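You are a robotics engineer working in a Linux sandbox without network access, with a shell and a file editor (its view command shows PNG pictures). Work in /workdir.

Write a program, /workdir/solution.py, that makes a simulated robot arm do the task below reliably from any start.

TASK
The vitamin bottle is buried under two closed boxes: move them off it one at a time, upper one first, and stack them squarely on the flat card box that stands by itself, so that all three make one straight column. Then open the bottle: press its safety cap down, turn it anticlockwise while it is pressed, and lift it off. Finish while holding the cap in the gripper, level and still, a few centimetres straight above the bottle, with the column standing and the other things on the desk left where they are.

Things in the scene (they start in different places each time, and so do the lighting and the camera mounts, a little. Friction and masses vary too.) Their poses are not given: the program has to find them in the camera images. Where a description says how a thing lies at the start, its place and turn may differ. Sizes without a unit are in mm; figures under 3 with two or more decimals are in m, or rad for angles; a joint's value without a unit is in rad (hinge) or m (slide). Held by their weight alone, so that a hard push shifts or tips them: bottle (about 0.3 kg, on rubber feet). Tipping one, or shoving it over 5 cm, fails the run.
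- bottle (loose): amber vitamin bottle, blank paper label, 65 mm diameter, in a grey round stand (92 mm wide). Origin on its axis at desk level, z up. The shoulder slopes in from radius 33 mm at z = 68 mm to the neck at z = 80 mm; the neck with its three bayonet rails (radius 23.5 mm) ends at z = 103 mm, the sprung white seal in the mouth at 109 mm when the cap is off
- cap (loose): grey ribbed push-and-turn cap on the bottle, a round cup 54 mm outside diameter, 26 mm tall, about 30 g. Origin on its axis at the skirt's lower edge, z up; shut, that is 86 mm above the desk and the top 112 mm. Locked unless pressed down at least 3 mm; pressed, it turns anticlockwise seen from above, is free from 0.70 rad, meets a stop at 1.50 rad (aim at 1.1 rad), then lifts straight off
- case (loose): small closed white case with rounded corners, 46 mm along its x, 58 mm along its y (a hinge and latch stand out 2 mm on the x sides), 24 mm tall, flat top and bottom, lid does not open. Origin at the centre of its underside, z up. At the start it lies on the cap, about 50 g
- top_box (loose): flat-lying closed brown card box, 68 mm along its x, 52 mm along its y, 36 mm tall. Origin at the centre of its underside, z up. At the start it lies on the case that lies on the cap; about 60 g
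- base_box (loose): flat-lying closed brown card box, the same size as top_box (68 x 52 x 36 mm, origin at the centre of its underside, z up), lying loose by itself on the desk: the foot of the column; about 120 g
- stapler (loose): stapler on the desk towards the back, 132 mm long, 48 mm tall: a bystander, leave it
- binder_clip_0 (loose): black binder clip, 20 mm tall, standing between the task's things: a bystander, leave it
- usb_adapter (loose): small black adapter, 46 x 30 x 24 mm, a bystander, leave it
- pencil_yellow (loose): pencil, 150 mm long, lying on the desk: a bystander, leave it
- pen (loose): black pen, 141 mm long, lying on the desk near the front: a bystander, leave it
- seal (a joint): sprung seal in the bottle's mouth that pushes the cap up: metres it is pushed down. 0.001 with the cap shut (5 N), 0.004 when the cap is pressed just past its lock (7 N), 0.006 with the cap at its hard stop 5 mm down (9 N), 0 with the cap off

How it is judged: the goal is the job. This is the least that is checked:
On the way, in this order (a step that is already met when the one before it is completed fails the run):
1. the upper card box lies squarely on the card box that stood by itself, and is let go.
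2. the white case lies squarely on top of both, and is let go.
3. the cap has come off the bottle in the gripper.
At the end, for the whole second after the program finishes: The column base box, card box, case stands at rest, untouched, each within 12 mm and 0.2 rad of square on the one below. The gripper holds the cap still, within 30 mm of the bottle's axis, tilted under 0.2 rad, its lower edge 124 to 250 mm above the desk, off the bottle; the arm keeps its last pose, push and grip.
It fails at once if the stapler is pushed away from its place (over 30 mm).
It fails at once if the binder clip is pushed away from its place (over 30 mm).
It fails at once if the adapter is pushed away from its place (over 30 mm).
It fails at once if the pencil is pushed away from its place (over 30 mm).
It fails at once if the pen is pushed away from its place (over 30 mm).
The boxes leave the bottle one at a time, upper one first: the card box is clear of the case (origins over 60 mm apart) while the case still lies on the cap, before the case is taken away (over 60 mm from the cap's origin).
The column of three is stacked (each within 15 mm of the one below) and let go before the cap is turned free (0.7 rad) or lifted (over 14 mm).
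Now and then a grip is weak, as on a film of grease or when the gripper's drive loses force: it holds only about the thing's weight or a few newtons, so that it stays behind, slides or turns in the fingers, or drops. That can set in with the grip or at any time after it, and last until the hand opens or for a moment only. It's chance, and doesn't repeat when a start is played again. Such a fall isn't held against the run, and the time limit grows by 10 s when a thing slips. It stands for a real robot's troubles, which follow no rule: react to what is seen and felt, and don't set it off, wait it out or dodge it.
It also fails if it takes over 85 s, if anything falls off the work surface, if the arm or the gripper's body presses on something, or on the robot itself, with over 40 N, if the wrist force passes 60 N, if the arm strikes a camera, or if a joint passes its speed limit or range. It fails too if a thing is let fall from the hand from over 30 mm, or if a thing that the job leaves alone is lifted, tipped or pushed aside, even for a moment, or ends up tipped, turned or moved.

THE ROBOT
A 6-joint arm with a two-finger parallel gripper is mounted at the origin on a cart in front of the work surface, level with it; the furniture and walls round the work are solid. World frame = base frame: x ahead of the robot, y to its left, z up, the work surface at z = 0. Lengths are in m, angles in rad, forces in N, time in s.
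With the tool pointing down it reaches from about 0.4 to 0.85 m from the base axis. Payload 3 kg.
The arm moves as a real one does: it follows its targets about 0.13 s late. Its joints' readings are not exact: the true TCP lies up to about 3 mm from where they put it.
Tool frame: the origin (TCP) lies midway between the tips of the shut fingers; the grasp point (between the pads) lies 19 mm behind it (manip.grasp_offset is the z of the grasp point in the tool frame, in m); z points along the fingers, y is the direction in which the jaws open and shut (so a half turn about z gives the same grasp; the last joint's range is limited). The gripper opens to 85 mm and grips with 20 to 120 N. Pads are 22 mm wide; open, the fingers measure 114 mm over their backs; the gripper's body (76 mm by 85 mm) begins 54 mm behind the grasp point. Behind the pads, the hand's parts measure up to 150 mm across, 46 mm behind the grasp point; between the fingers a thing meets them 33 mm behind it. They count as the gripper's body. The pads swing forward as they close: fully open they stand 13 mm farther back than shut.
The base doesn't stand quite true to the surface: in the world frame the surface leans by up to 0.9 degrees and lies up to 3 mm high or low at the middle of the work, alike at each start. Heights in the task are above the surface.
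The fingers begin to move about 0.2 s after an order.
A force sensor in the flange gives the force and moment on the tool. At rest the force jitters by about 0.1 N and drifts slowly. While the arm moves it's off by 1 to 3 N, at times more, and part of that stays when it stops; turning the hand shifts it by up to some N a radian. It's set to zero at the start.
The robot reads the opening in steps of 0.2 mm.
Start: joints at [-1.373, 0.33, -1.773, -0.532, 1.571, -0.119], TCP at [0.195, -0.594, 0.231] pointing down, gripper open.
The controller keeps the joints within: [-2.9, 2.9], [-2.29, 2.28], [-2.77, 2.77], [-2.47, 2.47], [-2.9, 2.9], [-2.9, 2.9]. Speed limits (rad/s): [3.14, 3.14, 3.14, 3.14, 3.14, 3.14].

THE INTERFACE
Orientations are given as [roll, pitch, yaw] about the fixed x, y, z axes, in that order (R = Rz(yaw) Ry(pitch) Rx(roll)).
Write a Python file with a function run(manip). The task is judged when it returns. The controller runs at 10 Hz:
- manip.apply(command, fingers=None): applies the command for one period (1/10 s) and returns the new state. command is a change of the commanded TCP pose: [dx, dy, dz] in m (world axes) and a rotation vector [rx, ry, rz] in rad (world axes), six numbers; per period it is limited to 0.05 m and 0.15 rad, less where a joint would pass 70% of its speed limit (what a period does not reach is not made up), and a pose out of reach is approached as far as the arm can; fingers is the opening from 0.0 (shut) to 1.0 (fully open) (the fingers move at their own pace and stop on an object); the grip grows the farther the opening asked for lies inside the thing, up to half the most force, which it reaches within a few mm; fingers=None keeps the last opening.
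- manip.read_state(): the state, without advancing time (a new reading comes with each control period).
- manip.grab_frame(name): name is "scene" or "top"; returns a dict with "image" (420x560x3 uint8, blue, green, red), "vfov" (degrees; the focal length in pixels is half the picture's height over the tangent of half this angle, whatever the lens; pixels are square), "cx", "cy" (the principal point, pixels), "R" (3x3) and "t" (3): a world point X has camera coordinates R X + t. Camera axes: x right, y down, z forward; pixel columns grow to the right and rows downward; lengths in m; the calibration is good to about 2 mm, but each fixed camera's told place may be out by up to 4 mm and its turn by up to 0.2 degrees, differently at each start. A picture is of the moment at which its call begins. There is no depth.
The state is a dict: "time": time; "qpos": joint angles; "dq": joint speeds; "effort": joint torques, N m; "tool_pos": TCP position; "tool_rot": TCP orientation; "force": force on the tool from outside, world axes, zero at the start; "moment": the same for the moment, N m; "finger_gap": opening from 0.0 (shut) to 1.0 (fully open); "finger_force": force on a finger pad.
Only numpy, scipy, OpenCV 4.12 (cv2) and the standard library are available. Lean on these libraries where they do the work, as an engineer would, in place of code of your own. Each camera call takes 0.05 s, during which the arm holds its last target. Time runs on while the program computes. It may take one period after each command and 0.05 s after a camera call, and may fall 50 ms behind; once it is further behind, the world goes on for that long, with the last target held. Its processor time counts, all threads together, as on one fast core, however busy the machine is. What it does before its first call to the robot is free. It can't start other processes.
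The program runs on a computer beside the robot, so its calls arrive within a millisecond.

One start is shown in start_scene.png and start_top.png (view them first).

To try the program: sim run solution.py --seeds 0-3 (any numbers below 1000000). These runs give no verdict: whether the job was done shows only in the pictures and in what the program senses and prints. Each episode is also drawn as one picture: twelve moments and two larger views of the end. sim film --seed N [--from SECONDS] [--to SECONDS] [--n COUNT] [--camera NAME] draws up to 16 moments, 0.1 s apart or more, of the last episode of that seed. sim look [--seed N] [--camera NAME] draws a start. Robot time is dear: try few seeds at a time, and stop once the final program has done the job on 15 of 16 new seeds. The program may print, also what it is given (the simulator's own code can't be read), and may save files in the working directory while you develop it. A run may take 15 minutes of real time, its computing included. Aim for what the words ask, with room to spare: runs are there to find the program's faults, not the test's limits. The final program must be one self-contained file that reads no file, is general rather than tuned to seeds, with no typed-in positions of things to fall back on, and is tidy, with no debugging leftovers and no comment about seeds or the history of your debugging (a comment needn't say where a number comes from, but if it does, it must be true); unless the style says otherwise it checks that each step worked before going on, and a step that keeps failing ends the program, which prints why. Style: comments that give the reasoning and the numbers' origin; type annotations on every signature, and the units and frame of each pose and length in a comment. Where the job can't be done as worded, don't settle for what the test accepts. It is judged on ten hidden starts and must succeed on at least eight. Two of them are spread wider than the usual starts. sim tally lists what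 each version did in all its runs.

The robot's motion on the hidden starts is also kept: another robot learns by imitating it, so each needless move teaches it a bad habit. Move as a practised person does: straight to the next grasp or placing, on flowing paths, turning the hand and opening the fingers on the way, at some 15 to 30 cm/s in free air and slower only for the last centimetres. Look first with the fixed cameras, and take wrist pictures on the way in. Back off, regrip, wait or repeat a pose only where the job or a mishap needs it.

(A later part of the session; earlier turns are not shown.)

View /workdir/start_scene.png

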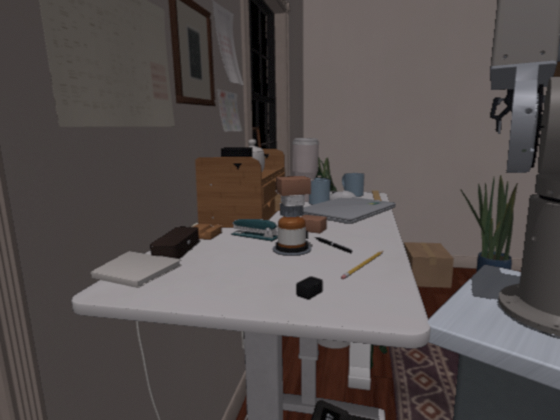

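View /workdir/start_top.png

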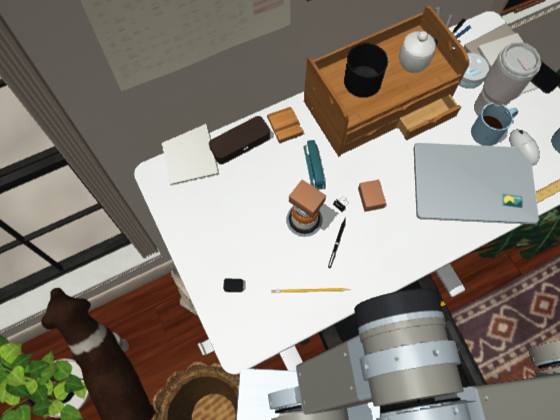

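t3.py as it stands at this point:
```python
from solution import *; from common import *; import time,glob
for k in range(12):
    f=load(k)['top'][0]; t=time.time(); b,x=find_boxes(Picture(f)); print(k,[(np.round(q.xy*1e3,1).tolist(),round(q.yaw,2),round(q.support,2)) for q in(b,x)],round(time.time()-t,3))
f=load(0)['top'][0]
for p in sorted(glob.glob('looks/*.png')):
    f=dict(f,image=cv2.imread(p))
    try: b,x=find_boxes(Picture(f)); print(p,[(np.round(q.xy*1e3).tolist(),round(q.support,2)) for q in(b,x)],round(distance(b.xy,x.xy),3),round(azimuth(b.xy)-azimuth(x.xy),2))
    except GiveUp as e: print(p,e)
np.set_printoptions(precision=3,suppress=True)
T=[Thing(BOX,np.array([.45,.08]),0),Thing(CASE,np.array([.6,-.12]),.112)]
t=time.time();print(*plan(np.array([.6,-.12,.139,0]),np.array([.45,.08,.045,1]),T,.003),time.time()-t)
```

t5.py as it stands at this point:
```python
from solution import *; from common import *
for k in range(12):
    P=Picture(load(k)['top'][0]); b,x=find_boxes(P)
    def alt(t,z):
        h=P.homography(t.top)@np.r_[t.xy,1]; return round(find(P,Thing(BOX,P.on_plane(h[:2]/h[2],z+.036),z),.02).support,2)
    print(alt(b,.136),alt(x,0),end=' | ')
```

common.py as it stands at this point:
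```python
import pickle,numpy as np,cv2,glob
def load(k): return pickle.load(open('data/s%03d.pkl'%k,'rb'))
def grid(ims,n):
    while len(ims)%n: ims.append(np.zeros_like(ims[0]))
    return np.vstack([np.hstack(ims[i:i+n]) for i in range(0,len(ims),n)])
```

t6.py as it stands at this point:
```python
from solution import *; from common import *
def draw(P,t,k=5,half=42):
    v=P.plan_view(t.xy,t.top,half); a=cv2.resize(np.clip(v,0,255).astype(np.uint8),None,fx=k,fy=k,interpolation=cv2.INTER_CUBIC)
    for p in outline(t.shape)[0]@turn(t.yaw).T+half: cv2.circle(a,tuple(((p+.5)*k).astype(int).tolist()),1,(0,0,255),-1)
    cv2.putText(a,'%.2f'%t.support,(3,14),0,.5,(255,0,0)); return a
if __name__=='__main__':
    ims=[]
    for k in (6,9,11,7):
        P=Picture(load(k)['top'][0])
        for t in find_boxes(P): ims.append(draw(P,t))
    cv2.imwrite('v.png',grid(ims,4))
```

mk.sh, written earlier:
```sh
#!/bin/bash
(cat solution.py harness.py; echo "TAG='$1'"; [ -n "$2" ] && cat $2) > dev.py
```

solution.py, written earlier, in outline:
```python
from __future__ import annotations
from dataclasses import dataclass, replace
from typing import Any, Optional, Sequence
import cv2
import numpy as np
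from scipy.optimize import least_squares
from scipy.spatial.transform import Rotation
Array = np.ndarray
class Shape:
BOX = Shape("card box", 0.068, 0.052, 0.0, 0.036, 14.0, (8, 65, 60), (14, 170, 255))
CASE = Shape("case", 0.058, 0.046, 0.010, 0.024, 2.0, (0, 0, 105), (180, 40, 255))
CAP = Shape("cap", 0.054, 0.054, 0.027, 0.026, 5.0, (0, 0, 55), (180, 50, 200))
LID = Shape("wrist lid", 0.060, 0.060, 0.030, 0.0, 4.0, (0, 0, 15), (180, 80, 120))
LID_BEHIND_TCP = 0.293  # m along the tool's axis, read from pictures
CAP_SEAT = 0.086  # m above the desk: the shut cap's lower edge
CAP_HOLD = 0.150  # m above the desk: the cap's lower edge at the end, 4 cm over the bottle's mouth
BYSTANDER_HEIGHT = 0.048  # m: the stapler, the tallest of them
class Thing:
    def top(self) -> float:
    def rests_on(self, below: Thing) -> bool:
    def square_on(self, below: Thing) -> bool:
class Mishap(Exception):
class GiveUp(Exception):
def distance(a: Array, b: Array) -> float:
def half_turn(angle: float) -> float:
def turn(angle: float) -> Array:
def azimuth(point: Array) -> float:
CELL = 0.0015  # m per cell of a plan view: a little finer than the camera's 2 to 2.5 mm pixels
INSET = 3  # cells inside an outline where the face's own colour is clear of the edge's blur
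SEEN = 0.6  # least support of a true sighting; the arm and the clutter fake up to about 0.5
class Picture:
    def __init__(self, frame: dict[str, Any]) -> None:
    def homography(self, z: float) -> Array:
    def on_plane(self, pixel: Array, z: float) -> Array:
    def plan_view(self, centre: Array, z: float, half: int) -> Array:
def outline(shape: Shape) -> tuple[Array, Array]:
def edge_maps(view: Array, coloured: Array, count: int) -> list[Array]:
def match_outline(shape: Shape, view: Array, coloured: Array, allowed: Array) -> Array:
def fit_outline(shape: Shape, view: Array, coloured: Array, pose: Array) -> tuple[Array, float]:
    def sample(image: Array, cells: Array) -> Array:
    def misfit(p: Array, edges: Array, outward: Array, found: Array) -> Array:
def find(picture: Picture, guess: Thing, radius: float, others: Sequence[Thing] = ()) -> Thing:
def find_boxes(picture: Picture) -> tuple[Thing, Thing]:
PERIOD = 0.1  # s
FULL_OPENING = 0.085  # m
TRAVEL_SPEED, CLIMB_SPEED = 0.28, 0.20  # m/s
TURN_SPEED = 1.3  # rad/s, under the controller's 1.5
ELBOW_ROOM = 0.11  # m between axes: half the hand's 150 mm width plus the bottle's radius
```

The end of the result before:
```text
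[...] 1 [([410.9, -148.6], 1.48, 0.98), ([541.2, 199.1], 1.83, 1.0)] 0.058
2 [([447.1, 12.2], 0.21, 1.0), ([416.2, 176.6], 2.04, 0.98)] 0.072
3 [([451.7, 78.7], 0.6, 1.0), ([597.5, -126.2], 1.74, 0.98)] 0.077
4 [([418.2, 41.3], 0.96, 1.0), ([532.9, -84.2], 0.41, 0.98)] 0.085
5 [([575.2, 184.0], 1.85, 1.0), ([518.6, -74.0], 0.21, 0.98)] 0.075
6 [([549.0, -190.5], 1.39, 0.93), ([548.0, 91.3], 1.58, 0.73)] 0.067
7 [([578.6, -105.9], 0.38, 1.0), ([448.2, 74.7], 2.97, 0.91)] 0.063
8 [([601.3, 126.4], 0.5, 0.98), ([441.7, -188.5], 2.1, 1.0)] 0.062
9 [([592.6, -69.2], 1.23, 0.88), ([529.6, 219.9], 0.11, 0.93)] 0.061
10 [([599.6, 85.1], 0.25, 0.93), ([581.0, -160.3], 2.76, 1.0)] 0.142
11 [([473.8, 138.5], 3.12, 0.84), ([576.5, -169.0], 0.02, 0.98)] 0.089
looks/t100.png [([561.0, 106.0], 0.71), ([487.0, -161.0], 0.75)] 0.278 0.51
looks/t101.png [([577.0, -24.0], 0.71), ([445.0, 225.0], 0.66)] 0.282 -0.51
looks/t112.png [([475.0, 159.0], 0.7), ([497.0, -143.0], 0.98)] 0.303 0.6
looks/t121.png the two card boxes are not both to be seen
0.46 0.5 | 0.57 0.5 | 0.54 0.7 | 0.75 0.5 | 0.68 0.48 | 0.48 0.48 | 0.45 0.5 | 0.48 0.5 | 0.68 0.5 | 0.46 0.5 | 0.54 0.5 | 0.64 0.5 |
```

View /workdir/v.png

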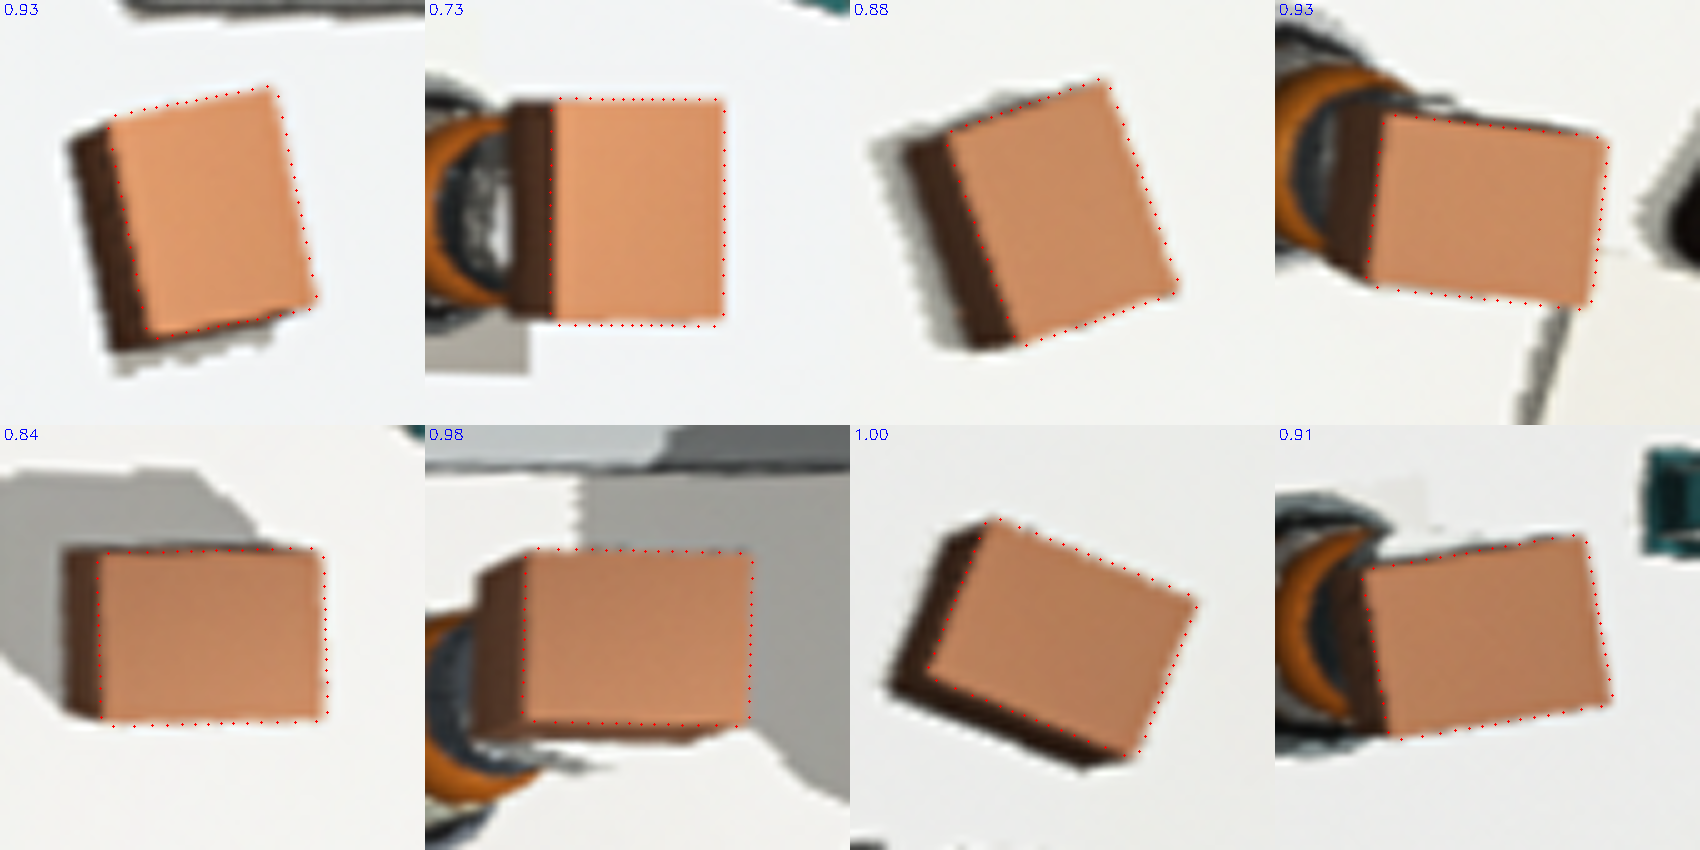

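```bash
cd /workdir; sed -i 's/f_scale=0.5/f_scale=1.0/' solution.py; python3 t3.py | head -52 | awk 'NR<=12 || /t100|t121|t101|t112/'; python3 t5.py; ./mk.sh a; time sim run dev.py --seeds 139; sim run dev.py --seeds 102
```

```text
0 [([543.9, 103.1], 1.52, 0.98), ([484.0, -141.0], 0.07, 1.0)] 0.093
1 [([410.9, -148.6], 1.48, 1.0), ([541.1, 199.0], 1.83, 1.0)] 0.055
2 [([447.1, 12.2], 0.21, 1.0), ([416.2, 176.5], 2.04, 0.98)] 0.074
3 [([451.7, 78.7], 0.6, 1.0), ([597.4, -126.2], 1.74, 0.98)] 0.071
4 [([418.1, 41.3], 0.96, 1.0), ([532.9, -84.2], 0.41, 0.98)] 0.075
5 [([575.2, 184.0], 1.85, 1.0), ([518.5, -74.0], 0.21, 0.98)] 0.067
6 [([548.9, -190.6], 1.38, 0.93), ([548.6, 91.2], 1.57, 0.98)] 0.054
7 [([578.7, -106.0], 0.38, 1.0), ([448.2, 74.8], 2.97, 0.88)] 0.056
8 [([601.1, 126.4], 0.5, 1.0), ([441.7, -188.4], 2.1, 0.98)] 0.055
9 [([592.7, -69.1], 1.23, 0.91), ([529.6, 219.9], 0.11, 0.95)] 0.055
10 [([599.5, 85.0], 0.25, 0.93), ([580.9, -160.2], 2.76, 1.0)] 0.115
11 [([473.5, 138.6], 3.12, 0.93), ([576.6, -169.0], 0.02, 0.98)] 0.072
looks/t100.png [([560.0, 106.0], 0.84), ([487.0, -161.0], 0.93)] 0.276 0.51
looks/t101.png [([577.0, -24.0], 0.79), ([445.0, 226.0], 0.8)] 0.284 -0.51
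looks/t112.png [([475.0, 158.0], 0.8), ([497.0, -143.0], 0.98)] 0.302 0.6
looks/t121.png [([440.0, 158.0], 0.64), ([528.0, -129.0], 0.8)] 0.3 0.58
0.46 0.5 | 0.66 0.5 | 0.61 0.68 | 0.71 0.5 | 0.66 0.48 | 0.48 0.48 | 0.45 0.5 | 0.46 0.5 | 0.68 0.5 | 0.46 0.5 | 0.59 0.5 | 0.66 0.5 | seed 139: stopped at 4.78 s: the arm or the gripper's body pressed on something with over 40 N (gripper body on desk_organizer_c21) (4.78 s)
  peaks (forces smoothed over 0.04 s; joint_speed as a share of its limit): {'wrist_N': 51.47, 'joint_speed': 0.38}
seed 139 drawn, picture: /workdir/pics/film_14_139.png
1 run
seed 102: ran (10.6 s, 0.05 s of it while the program computed)
  peaks (forces smoothed over 0.04 s; joint_speed as a share of its limit): {'wrist_N': 21.69, 'joint_speed': 0.26}
  printed:
    6.7 s: the case is not to be seen from here; looking again.
    Stopped: the case is not to be seen lying flat.
    logs/a_62279.pkl
seed 102 drawn, picture: /workdir/pics/film_15_102.png
1 run

real	0m10.952s
user	0m0.022s
sys	0m0.009s
```

View /workdir/pics/film_14_139.png

View /workdir/pics/film_15_102.png

```bash
cd /workdir; cat > show.py <<'E'
import sys; from solution import *; from common import *; from t6 import draw
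np.set_printoptions(precision=1,suppress=True,linewidth=200)
log,frames,finds=pickle.load(open(sys.argv[1],'rb'))
S={s.name:s for s in(BOX,CASE,CAP,LID)}; ims=[]
for i,n,g,z,r,xy,yaw,sup in finds:
    if i==0 and sup<.8: continue
    print(i,'%.1f'%frames[i][1]['time'],n,g*1e3,round(z,3),round(r,2),'d',(xy-g)*1e3,round(yaw,2),round(sup,2))
    if n!='wrist lid': ims.append(cv2.resize(draw(Picture(frames[i][2]),Thing(S[n],xy,z,yaw,sup)),(330,330)))
cv2.imwrite('v.png',grid(ims,5)); cv2.imwrite('v2.png',grid([f[2]['image'] for f in frames[-9:]],3))
if len(sys.argv)>2:
  for c,f,s in log:
    if float(sys.argv[2])<=s['time']<=float(sys.argv[3]): print('%.2f'%s['time'],s['tool_pos']*1e3,'%.2f'%s['tool_rot'][2],'c',c[:3]*1e3,'F',s['force'],round(f*85,1),round(s['finger_gap']*85,1),round(s['finger_force'],1))
E
python3 show.py logs/a_62279.pkl 2.5 7
```

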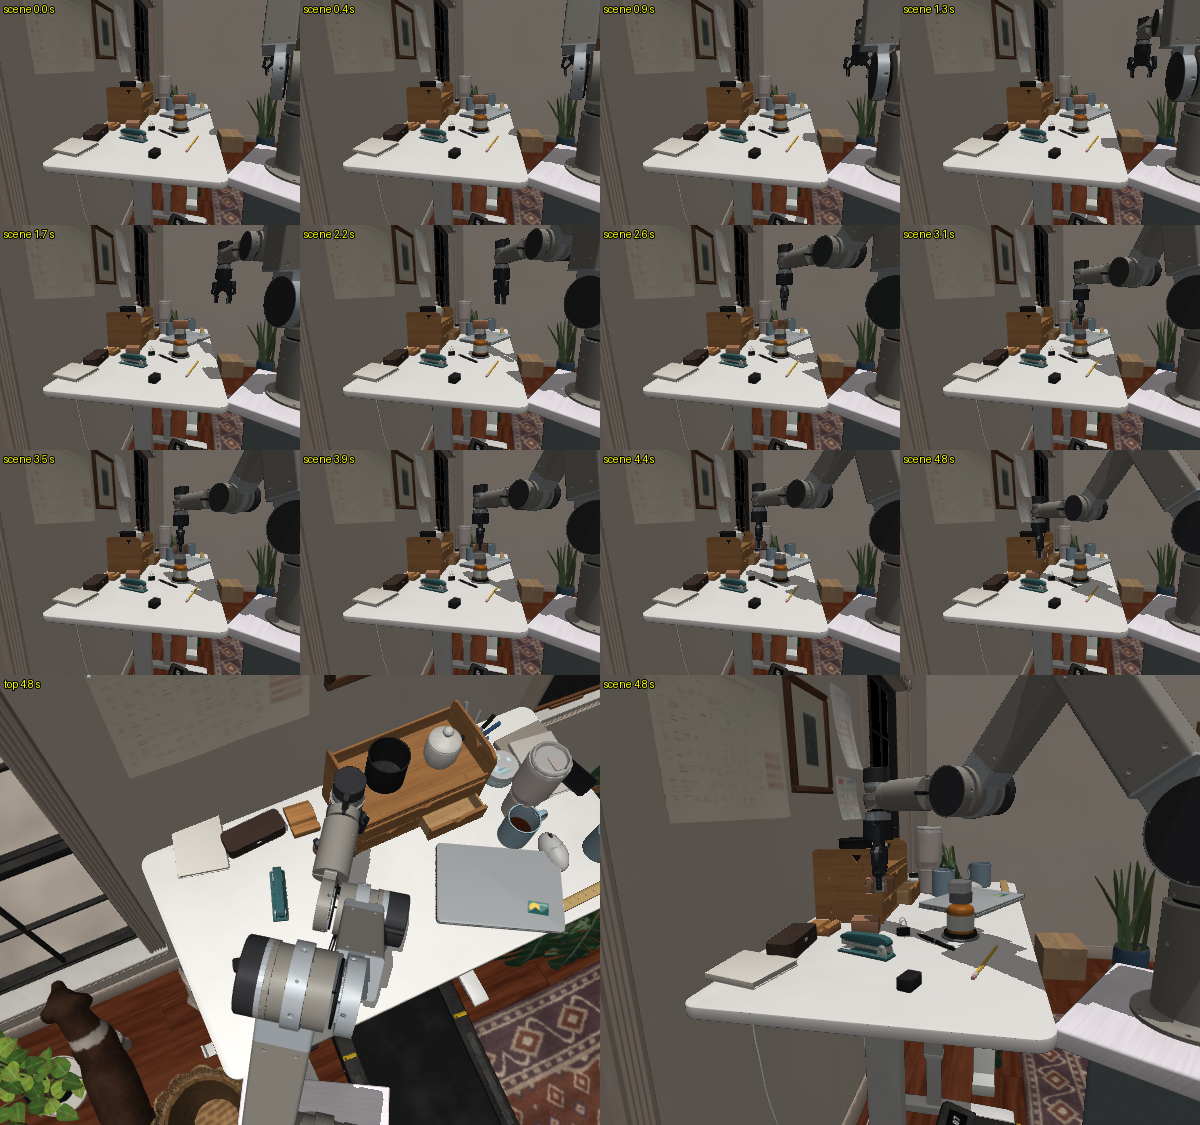

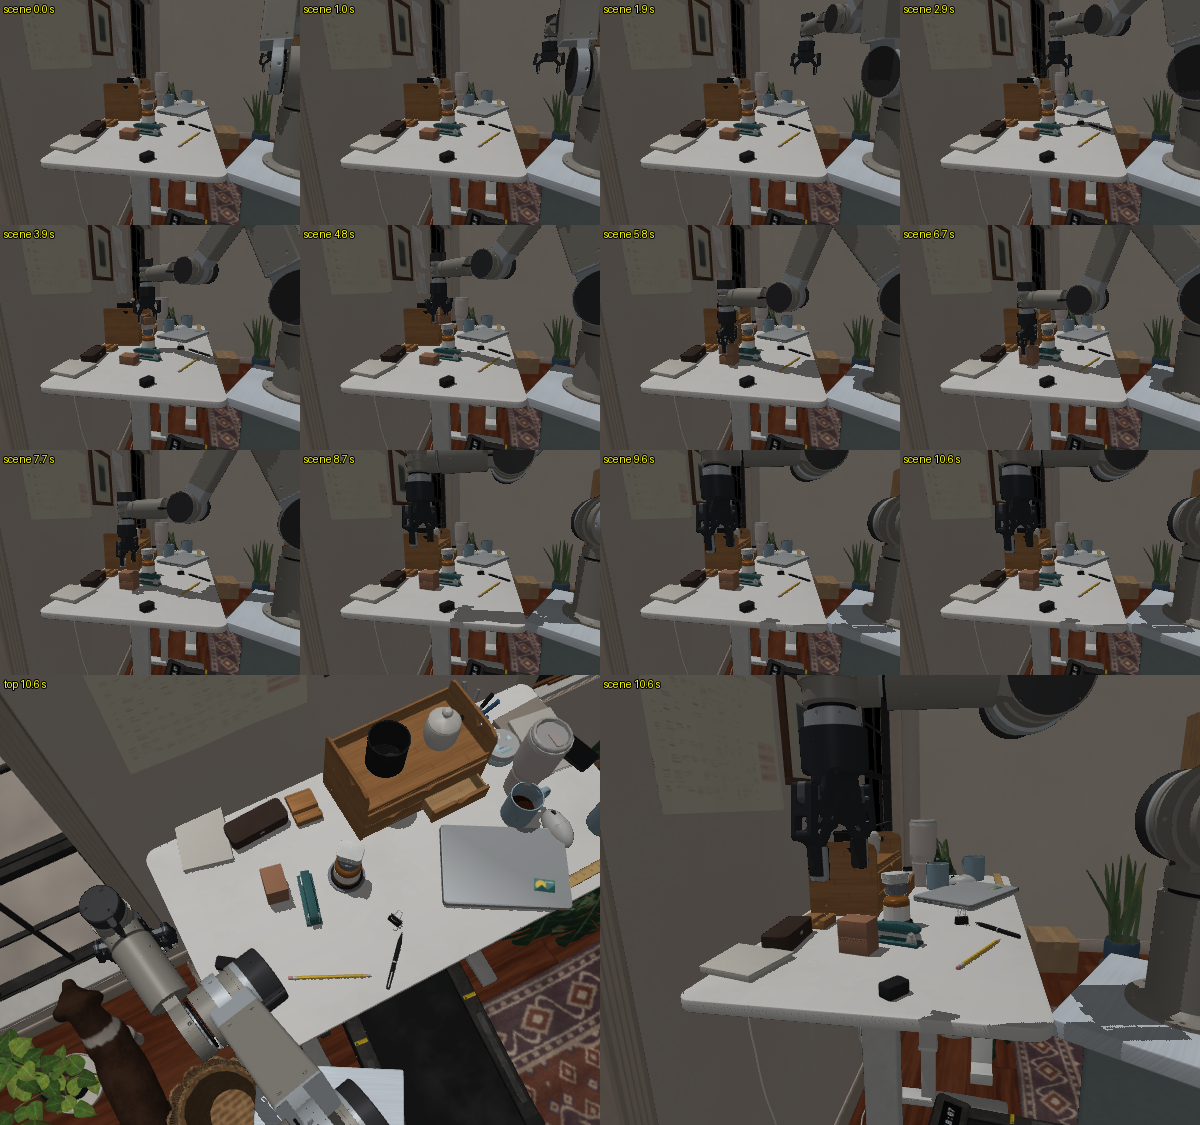

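```text
0 0.0 card box [560.1 147.3] 0.0 0.02 d [3.  1.3] 0.32 0.84
0 0.0 card box [612.3 -25.5] 0.136 0.02 d [ 0.7 -0.8] 2.6 0.95
1 2.4 wrist lid [ 502.  -173.1] 0.526 0.01 d [2.6 2.7] 0.01 0.86
2 2.8 wrist lid [565.2 -87.5] 0.526 0.01 d [2.8 3. ] 0.0 0.89
3 5.3 wrist lid [562.4 143. ] 0.377 0.01 d [3.5 2.6] 0.01 0.79
3 5.3 case [613.  -26.3] 0.112 0.02 d [0.9 0.9] 1.35 0.59
4 6.7 wrist lid [560.1 145.7] 0.332 0.01 d [3.3 2.5] 0.38 0.89
4 6.7 case [613.  -26.3] 0.112 0.02 d [0.9 1.7] 1.32 0.55
5 9.2 wrist lid [329.5 374.4] 0.504 0.01 d [2.9 2.8] 0.37 0.98
5 9.2 card box [563.1 148.6] 0.036 0.03 d [-0.5  1. ] 0.33 0.88
5 9.2 card box [613.  -26.3] 0.136 0.03 d [27.9  5.5] 2.1 0.11
5 9.2 case [562.6 149.6] 0.072 0.03 d [-21.5 -30. ] 1.84 0.27
5 9.2 case [613.  -26.3] 0.112 0.03 d [0.9 1.9] 1.31 0.54
5 9.2 case [588.   61.1] 0.0 0.21 d [ -19.6 -114.8] 1.35 0.46
2.50 [ 523.1 -147.8  233.7] -0.69 c [15.8 21.5  0. ] F [-0.1 -0.4 -0.7] 85.0 85.0 0.0
2.60 [ 536.4 -129.9  233.7] -0.67 c [15.8 21.5  0. ] F [-0.  -0.6  0.5] 85.0 85.0 0.0
2.70 [ 551.7 -109.3  233.7] -0.65 c [15.8 21.5 -0.6] F [-1.1 -0.5 -0.6] 85.0 85.0 0.0
2.80 [567.4 -88.1 232.8] -0.62 c [15.4 20.9 -5.3] F [-0.5 -1.7 -0.5] 85.0 85.0 0.0
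2.95 [584.3 -62.6 225.5] -0.59 c [ 12.4  16.9 -12.3] F [-0.2 -0.5  1.7] 85.0 85.0 0.0
3.05 [594.2 -48.5 214.7] -0.57 c [  7.7  10.5 -17.9] F [-0.4  0.3  1.9] 85.0 85.0 0.0
3.15 [602.7 -37.5 199.3] -0.55 c [  3.    4.1 -19.5] F [0.4 0.2 0.8] 85.0 85.0 0.0
3.25 [610.2 -32.3 184.6] -0.55 c [  0.    0.2 -17.9] F [-0.4  1.   0.6] 85.0 85.0 0.0
3.35 [611.7 -30.6 167.3] -0.54 c [  0.    0.  -12.3] F [0.1 0.5 0.2] 85.0 85.0 0.0
3.45 [611.9 -30.2 154.1] -0.54 c [ 0.   0.  -5.3] F [ 0.2  0.6 -0.7] 85.0 85.0 0.0
3.55 [611.7 -30.  146.3] -0.54 c [ 0.   0.  -0.6] F [-0.5  0.3 -0.4] 85.0 85.0 0.0
3.65 [611.2 -29.8 142.6] -0.54 c [0. 0. 0.] F [ 0.4  0.5 -0.5] 50.0 85.0 0.0
3.75 [610.9 -29.7 141.2] -0.54 c [0. 0. 0.] F [-0.4  0.4  0.4] 50.0 85.0 0.0
3.85 [610.7 -29.6 140.5] -0.54 c [0. 0. 0.] F [-0.1 -0.4  0.5] 50.0 72.9 0.0
3.95 [610.6 -29.5 140.1] -0.54 c [0. 0. 0.] F [0.2 0.4 0.4] 50.0 58.7 0.0
4.05 [610.6 -29.5 140.1] -0.54 c [0. 0. 0.] F [-1.   0.2  4.1] 50.0 51.1 58.0
4.15 [610.6 -29.5 140.1] -0.54 c [0.  0.  1.5] F [-1.4  0.3  3.8] 50.0 51.1 58.0
4.25 [610.6 -29.5 140.1] -0.54 c [-0.2  0.6  8.5] F [0.1 0.6 4.1] 50.0 51.1 58.0
4.35 [607.5 -28.3 142.3] -0.54 c [-1.5  5.1  8.5] F [ 0.7 -0.3 -1.2] 50.0 51.1 58.2
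4.45 [606.1 -23.2 150.4] -0.52 c [-3.6 12.5  1.5] F [-1.  -2.2 -0.9] 50.0 51.1 58.2
4.55 [606.9 -12.5 158.4] -0.46 c [-5.7 19.8  0. ] F [ 0.8 -0.6  1.5] 50.0 51.1 58.2
4.65 [602.1   5.4 159.5] -0.37 c [-7.  24.4 -0.5] F [ 0.1 -0.5 -1.5] 50.0 51.1 58.2
4.75 [594.5  28.2 157.5] -0.26 c [-7.1 25.  -4.1] F [ 1.  -1.7 -1.7] 50.0 51.1 58.2
4.85 [587.8  52.7 154.2] -0.14 c [-7.1 25.  -9.8] F [ 1.5  0.3 -0.2] 50.0 51.1 58.2
4.95 [581.9  77.6 149.6] -0.02 c [ -7.   24.4 -15.3] F [ 0.9 -0.5 -0.3] 50.0 51.1 58.1
5.05 [575.4 101.6 136.8] 0.10 c [ -5.7  19.8 -18.2] F [ 0.1  0.9 -0.7] 50.0 51.1 58.2
5.15 [569.7 122.  119.9] 0.20 c [ -3.6  12.5 -18.3] F [0.2 0.7 0.2] 50.0 51.1 58.2
5.25 [565.7 136.  101.8] 0.27 c [ -1.5   5.1 -18.2] F [ 0.9 -0.5 -1.2] 50.0 51.1 58.2
5.35 [563.7 143.2  84. ] 0.30 c [ -0.2   0.6 -15.3] F [ 0.5  0.9 -0.4] 50.0 51.1 58.2
5.50 [562.6 145.9  65.1] 0.32 c [ 0.   0.  -9.8] F [ 0.2  0.5 -0.2] 50.0 51.1 58.2
5.60 [562.1 145.9  55.7] 0.32 c [ 0.   0.  -4.1] F [-0.4 -1.5 -0.6] 50.0 51.1 58.2
5.70 [561.3 145.8  49.3] 0.32 c [ 0.   0.  -0.5] F [ 1.1  0.1 -0. ] 50.0 51.1 58.2
5.80 [561.  145.8  46.7] 0.32 c [ 0.   0.  -1.5] F [ 0.4  0.6 -0.7] 50.0 51.1 58.2
5.90 [560.8 145.8  44.9] 0.32 c [ 0.   0.  -1.5] F [ 0.3 -0.7  0.1] 50.0 51.1 58.2
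6.00 [560.7 145.7  43.2] 0.32 c [ 0.   0.  -1.5] F [-0.6 -0.5 -0.5] 50.0 51.1 58.2
6.10 [560.5 145.7  41.6] 0.32 c [ 0.   0.  -1.5] F [ 0.5 -0.4 -1.1] 50.0 51.1 58.2
6.20 [560.5 145.7  40. ] 0.32 c [ 0.   0.  -1.5] F [ 0.7 -0.4 -0.4] 50.0 51.1 58.2
6.30 [560.9 145.8  39.1] 0.32 c [ 0.   0.  -1.5] F [-2.6 -0.4 16.1] 50.0 51.1 59.9
6.40 [561.4 145.8  39. ] 0.32 c [0.  0.  3.1] F [-3.4 -1.3 21.5] 50.0 51.1 60.7
6.50 [561.4 145.8  39. ] 0.32 c [0. 0. 0.] F [-3.6 -1.3 21.5] 65.1 51.1 60.7
6.60 [561.4 145.8  39.1] 0.32 c [0. 0. 0.] F [-3.2 -1.4 21.4] 65.1 51.1 60.7
6.70 [561.3 145.8  38.9] 0.32 c [0. 0. 0.] F [ 0.1 -0.2 -0.5] 65.1 63.9 0.0
6.85 [560.3 145.7  37.9] 0.32 c [0. 0. 0.] F [ 0.5  0.1 -0.2] 77.9 64.9 0.0
6.95 [560.  145.7  37.5] 0.32 c [0. 0. 0.] F [ 0.5 -0.4 -0.5] 77.9 64.9 0.0
```

View /workdir/v.png

```bash
cd /workdir; cat > t7.py <<'E'
from solution import *; from common import *
ims=[]
fs=[load(k)['top'][0] for k in (3,5,7,10)]+[pickle.load(open('logs/a_62279.pkl','rb'))[1][0][2], dict(load(0)['top'][0],image=cv2.imread('looks/t139.png'))]
for f in fs:
    P=Picture(f); hsv=cv2.cvtColor(P.image,cv2.COLOR_BGR2HSV)
    m=cv2.inRange(hsv,(8,90,15),(20,255,255)); m=cv2.morphologyEx(m,cv2.MORPH_OPEN,np.ones((5,5),np.uint8))
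    im=P.image.copy(); cs,_=cv2.findContours(m,cv2.RETR_EXTERNAL,cv2.CHAIN_APPROX_NONE); cv2.drawContours(im,cs,-1,(0,255,0),1)
    c=max([c for c in cs if c[:,0,1].mean()<150],key=cv2.contourArea)[:,0]; X=np.array([P.on_plane(p,0) for p in c]); print(cv2.contourArea(c),X[X[:,0].argmin()], X[np.linalg.norm(X-[.67,.01],axis=1).argmin()])
    ims.append(cv2.resize(im[:230,230:510],None,fx=2,fy=2))
cv2.imwrite('v3.png',grid(ims,3))
S=Picture(load(3)['scene'][0]); im=cv2.resize(S.image[120:260,160:320],None,fx=6,fy=6)
for z in np.arange(0,.21,.02):
    h=S.projection@[.715,-.07,z,1]; cv2.circle(im,tuple(((h[:2]/h[2]-[160,120]+.5)*6).astype(int).tolist()),2,(0,255,0),-1)
cv2.imwrite('v2.png',im)
E
python3 t7.py
```

View /workdir/v3.png

View /workdir/v2.png

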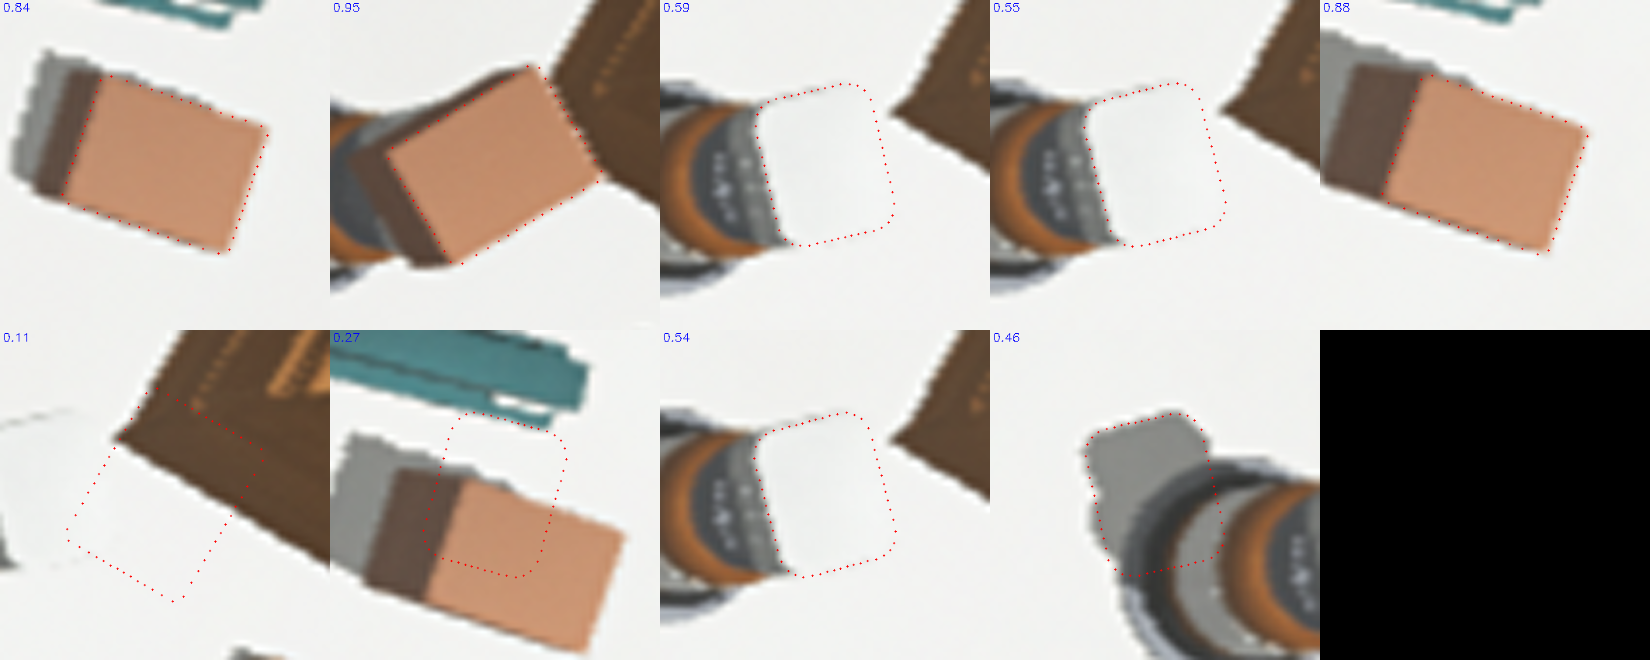

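```text
13036.0 [ 0.71662036 -0.05517946] [ 0.71964265 -0.05255865]
12890.5 [ 0.73007548 -0.07955629] [ 0.74336937 -0.05468096]
13181.5 [ 0.71567811 -0.06637518] [ 0.71950148 -0.0534771 ]
12851.0 [ 0.71219444 -0.0685906 ] [ 0.7130439  -0.05243113]
13769.5 [ 0.6537627  -0.03243729] [ 6.72732542e-01 -4.26960699e-04]
13153.0 [ 0.68665998 -0.05574395] [ 0.70397188 -0.04527265]
```

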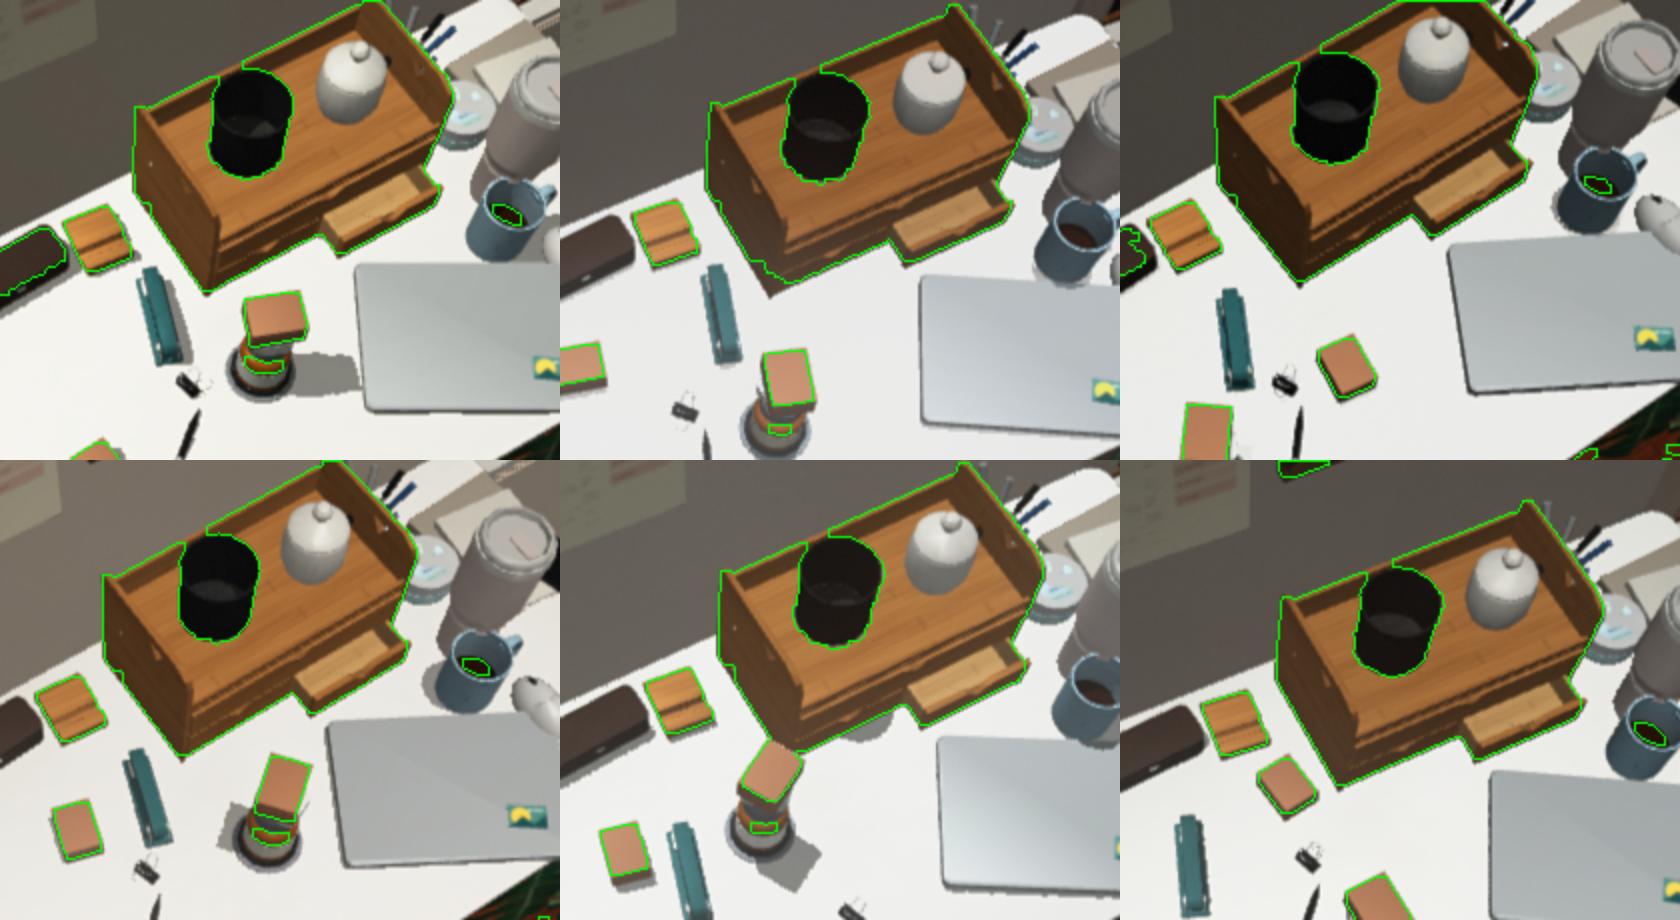

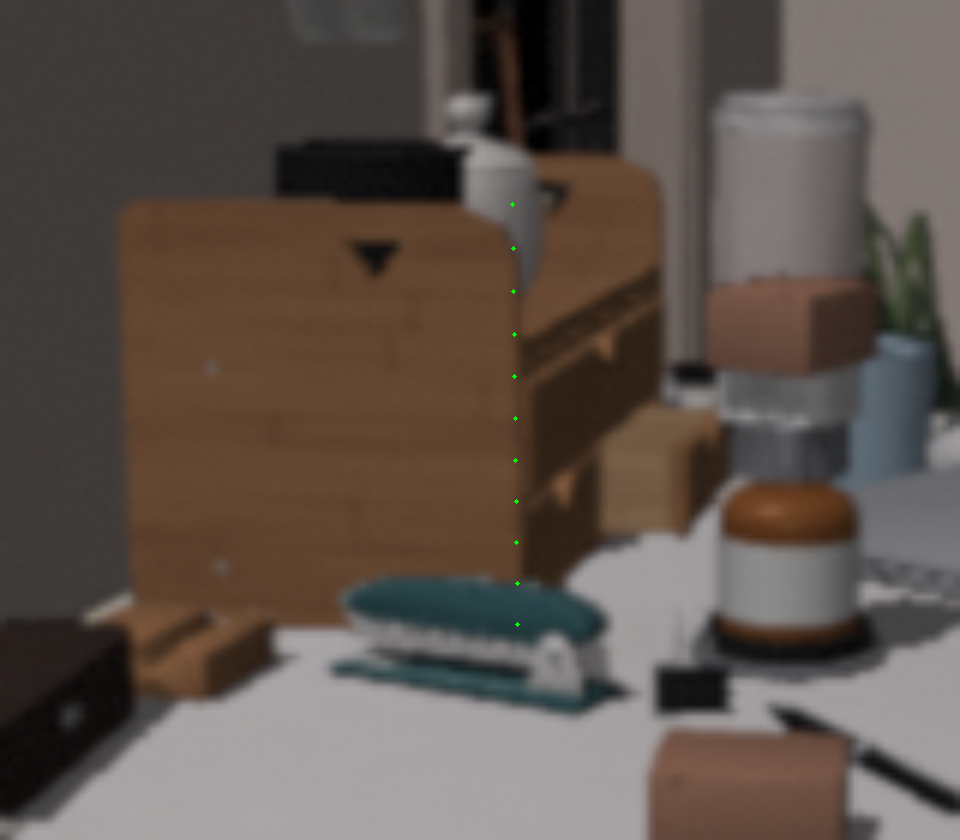

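```bash
cd /workdir; cat > fk.py <<'E'
from solution import *; from common import *
log,fr=pickle.load(open('e0r.pkl','rb')); log2,fr2,_=pickle.load(open('logs/a_62279.pkl','rb'))
S=[l[2] for l in log+log2]; q=np.array([s['qpos'] for s in S]); X=np.array([s['tool_pos'] for s in S])
r=X[:,0]*np.cos(q[:,0])+X[:,1]*np.sin(q[:,0]); l=-X[:,0]*np.sin(q[:,0])+X[:,1]*np.cos(q[:,0])
A=np.c_[np.sin(q[:,1]),np.sin(q[:,1]-q[:,2]),np.ones(len(q))];B=np.c_[np.cos(q[:,1]),np.cos(q[:,1]-q[:,2]),np.ones(len(q))]
print(np.linalg.lstsq(A,r,rcond=None)[:2],np.linalg.lstsq(B,X[:,2],rcond=None)[:2],l.mean(),l.std())
E
python3 fk.py
```

```text
(array([0.36231706, 0.31484564, 0.23195165]), array([0.00030273])) (array([0.36021933, 0.31513034, 0.05047073]), array([0.00031257])) 0.07418871033963034 5.532354400298369e-06
```

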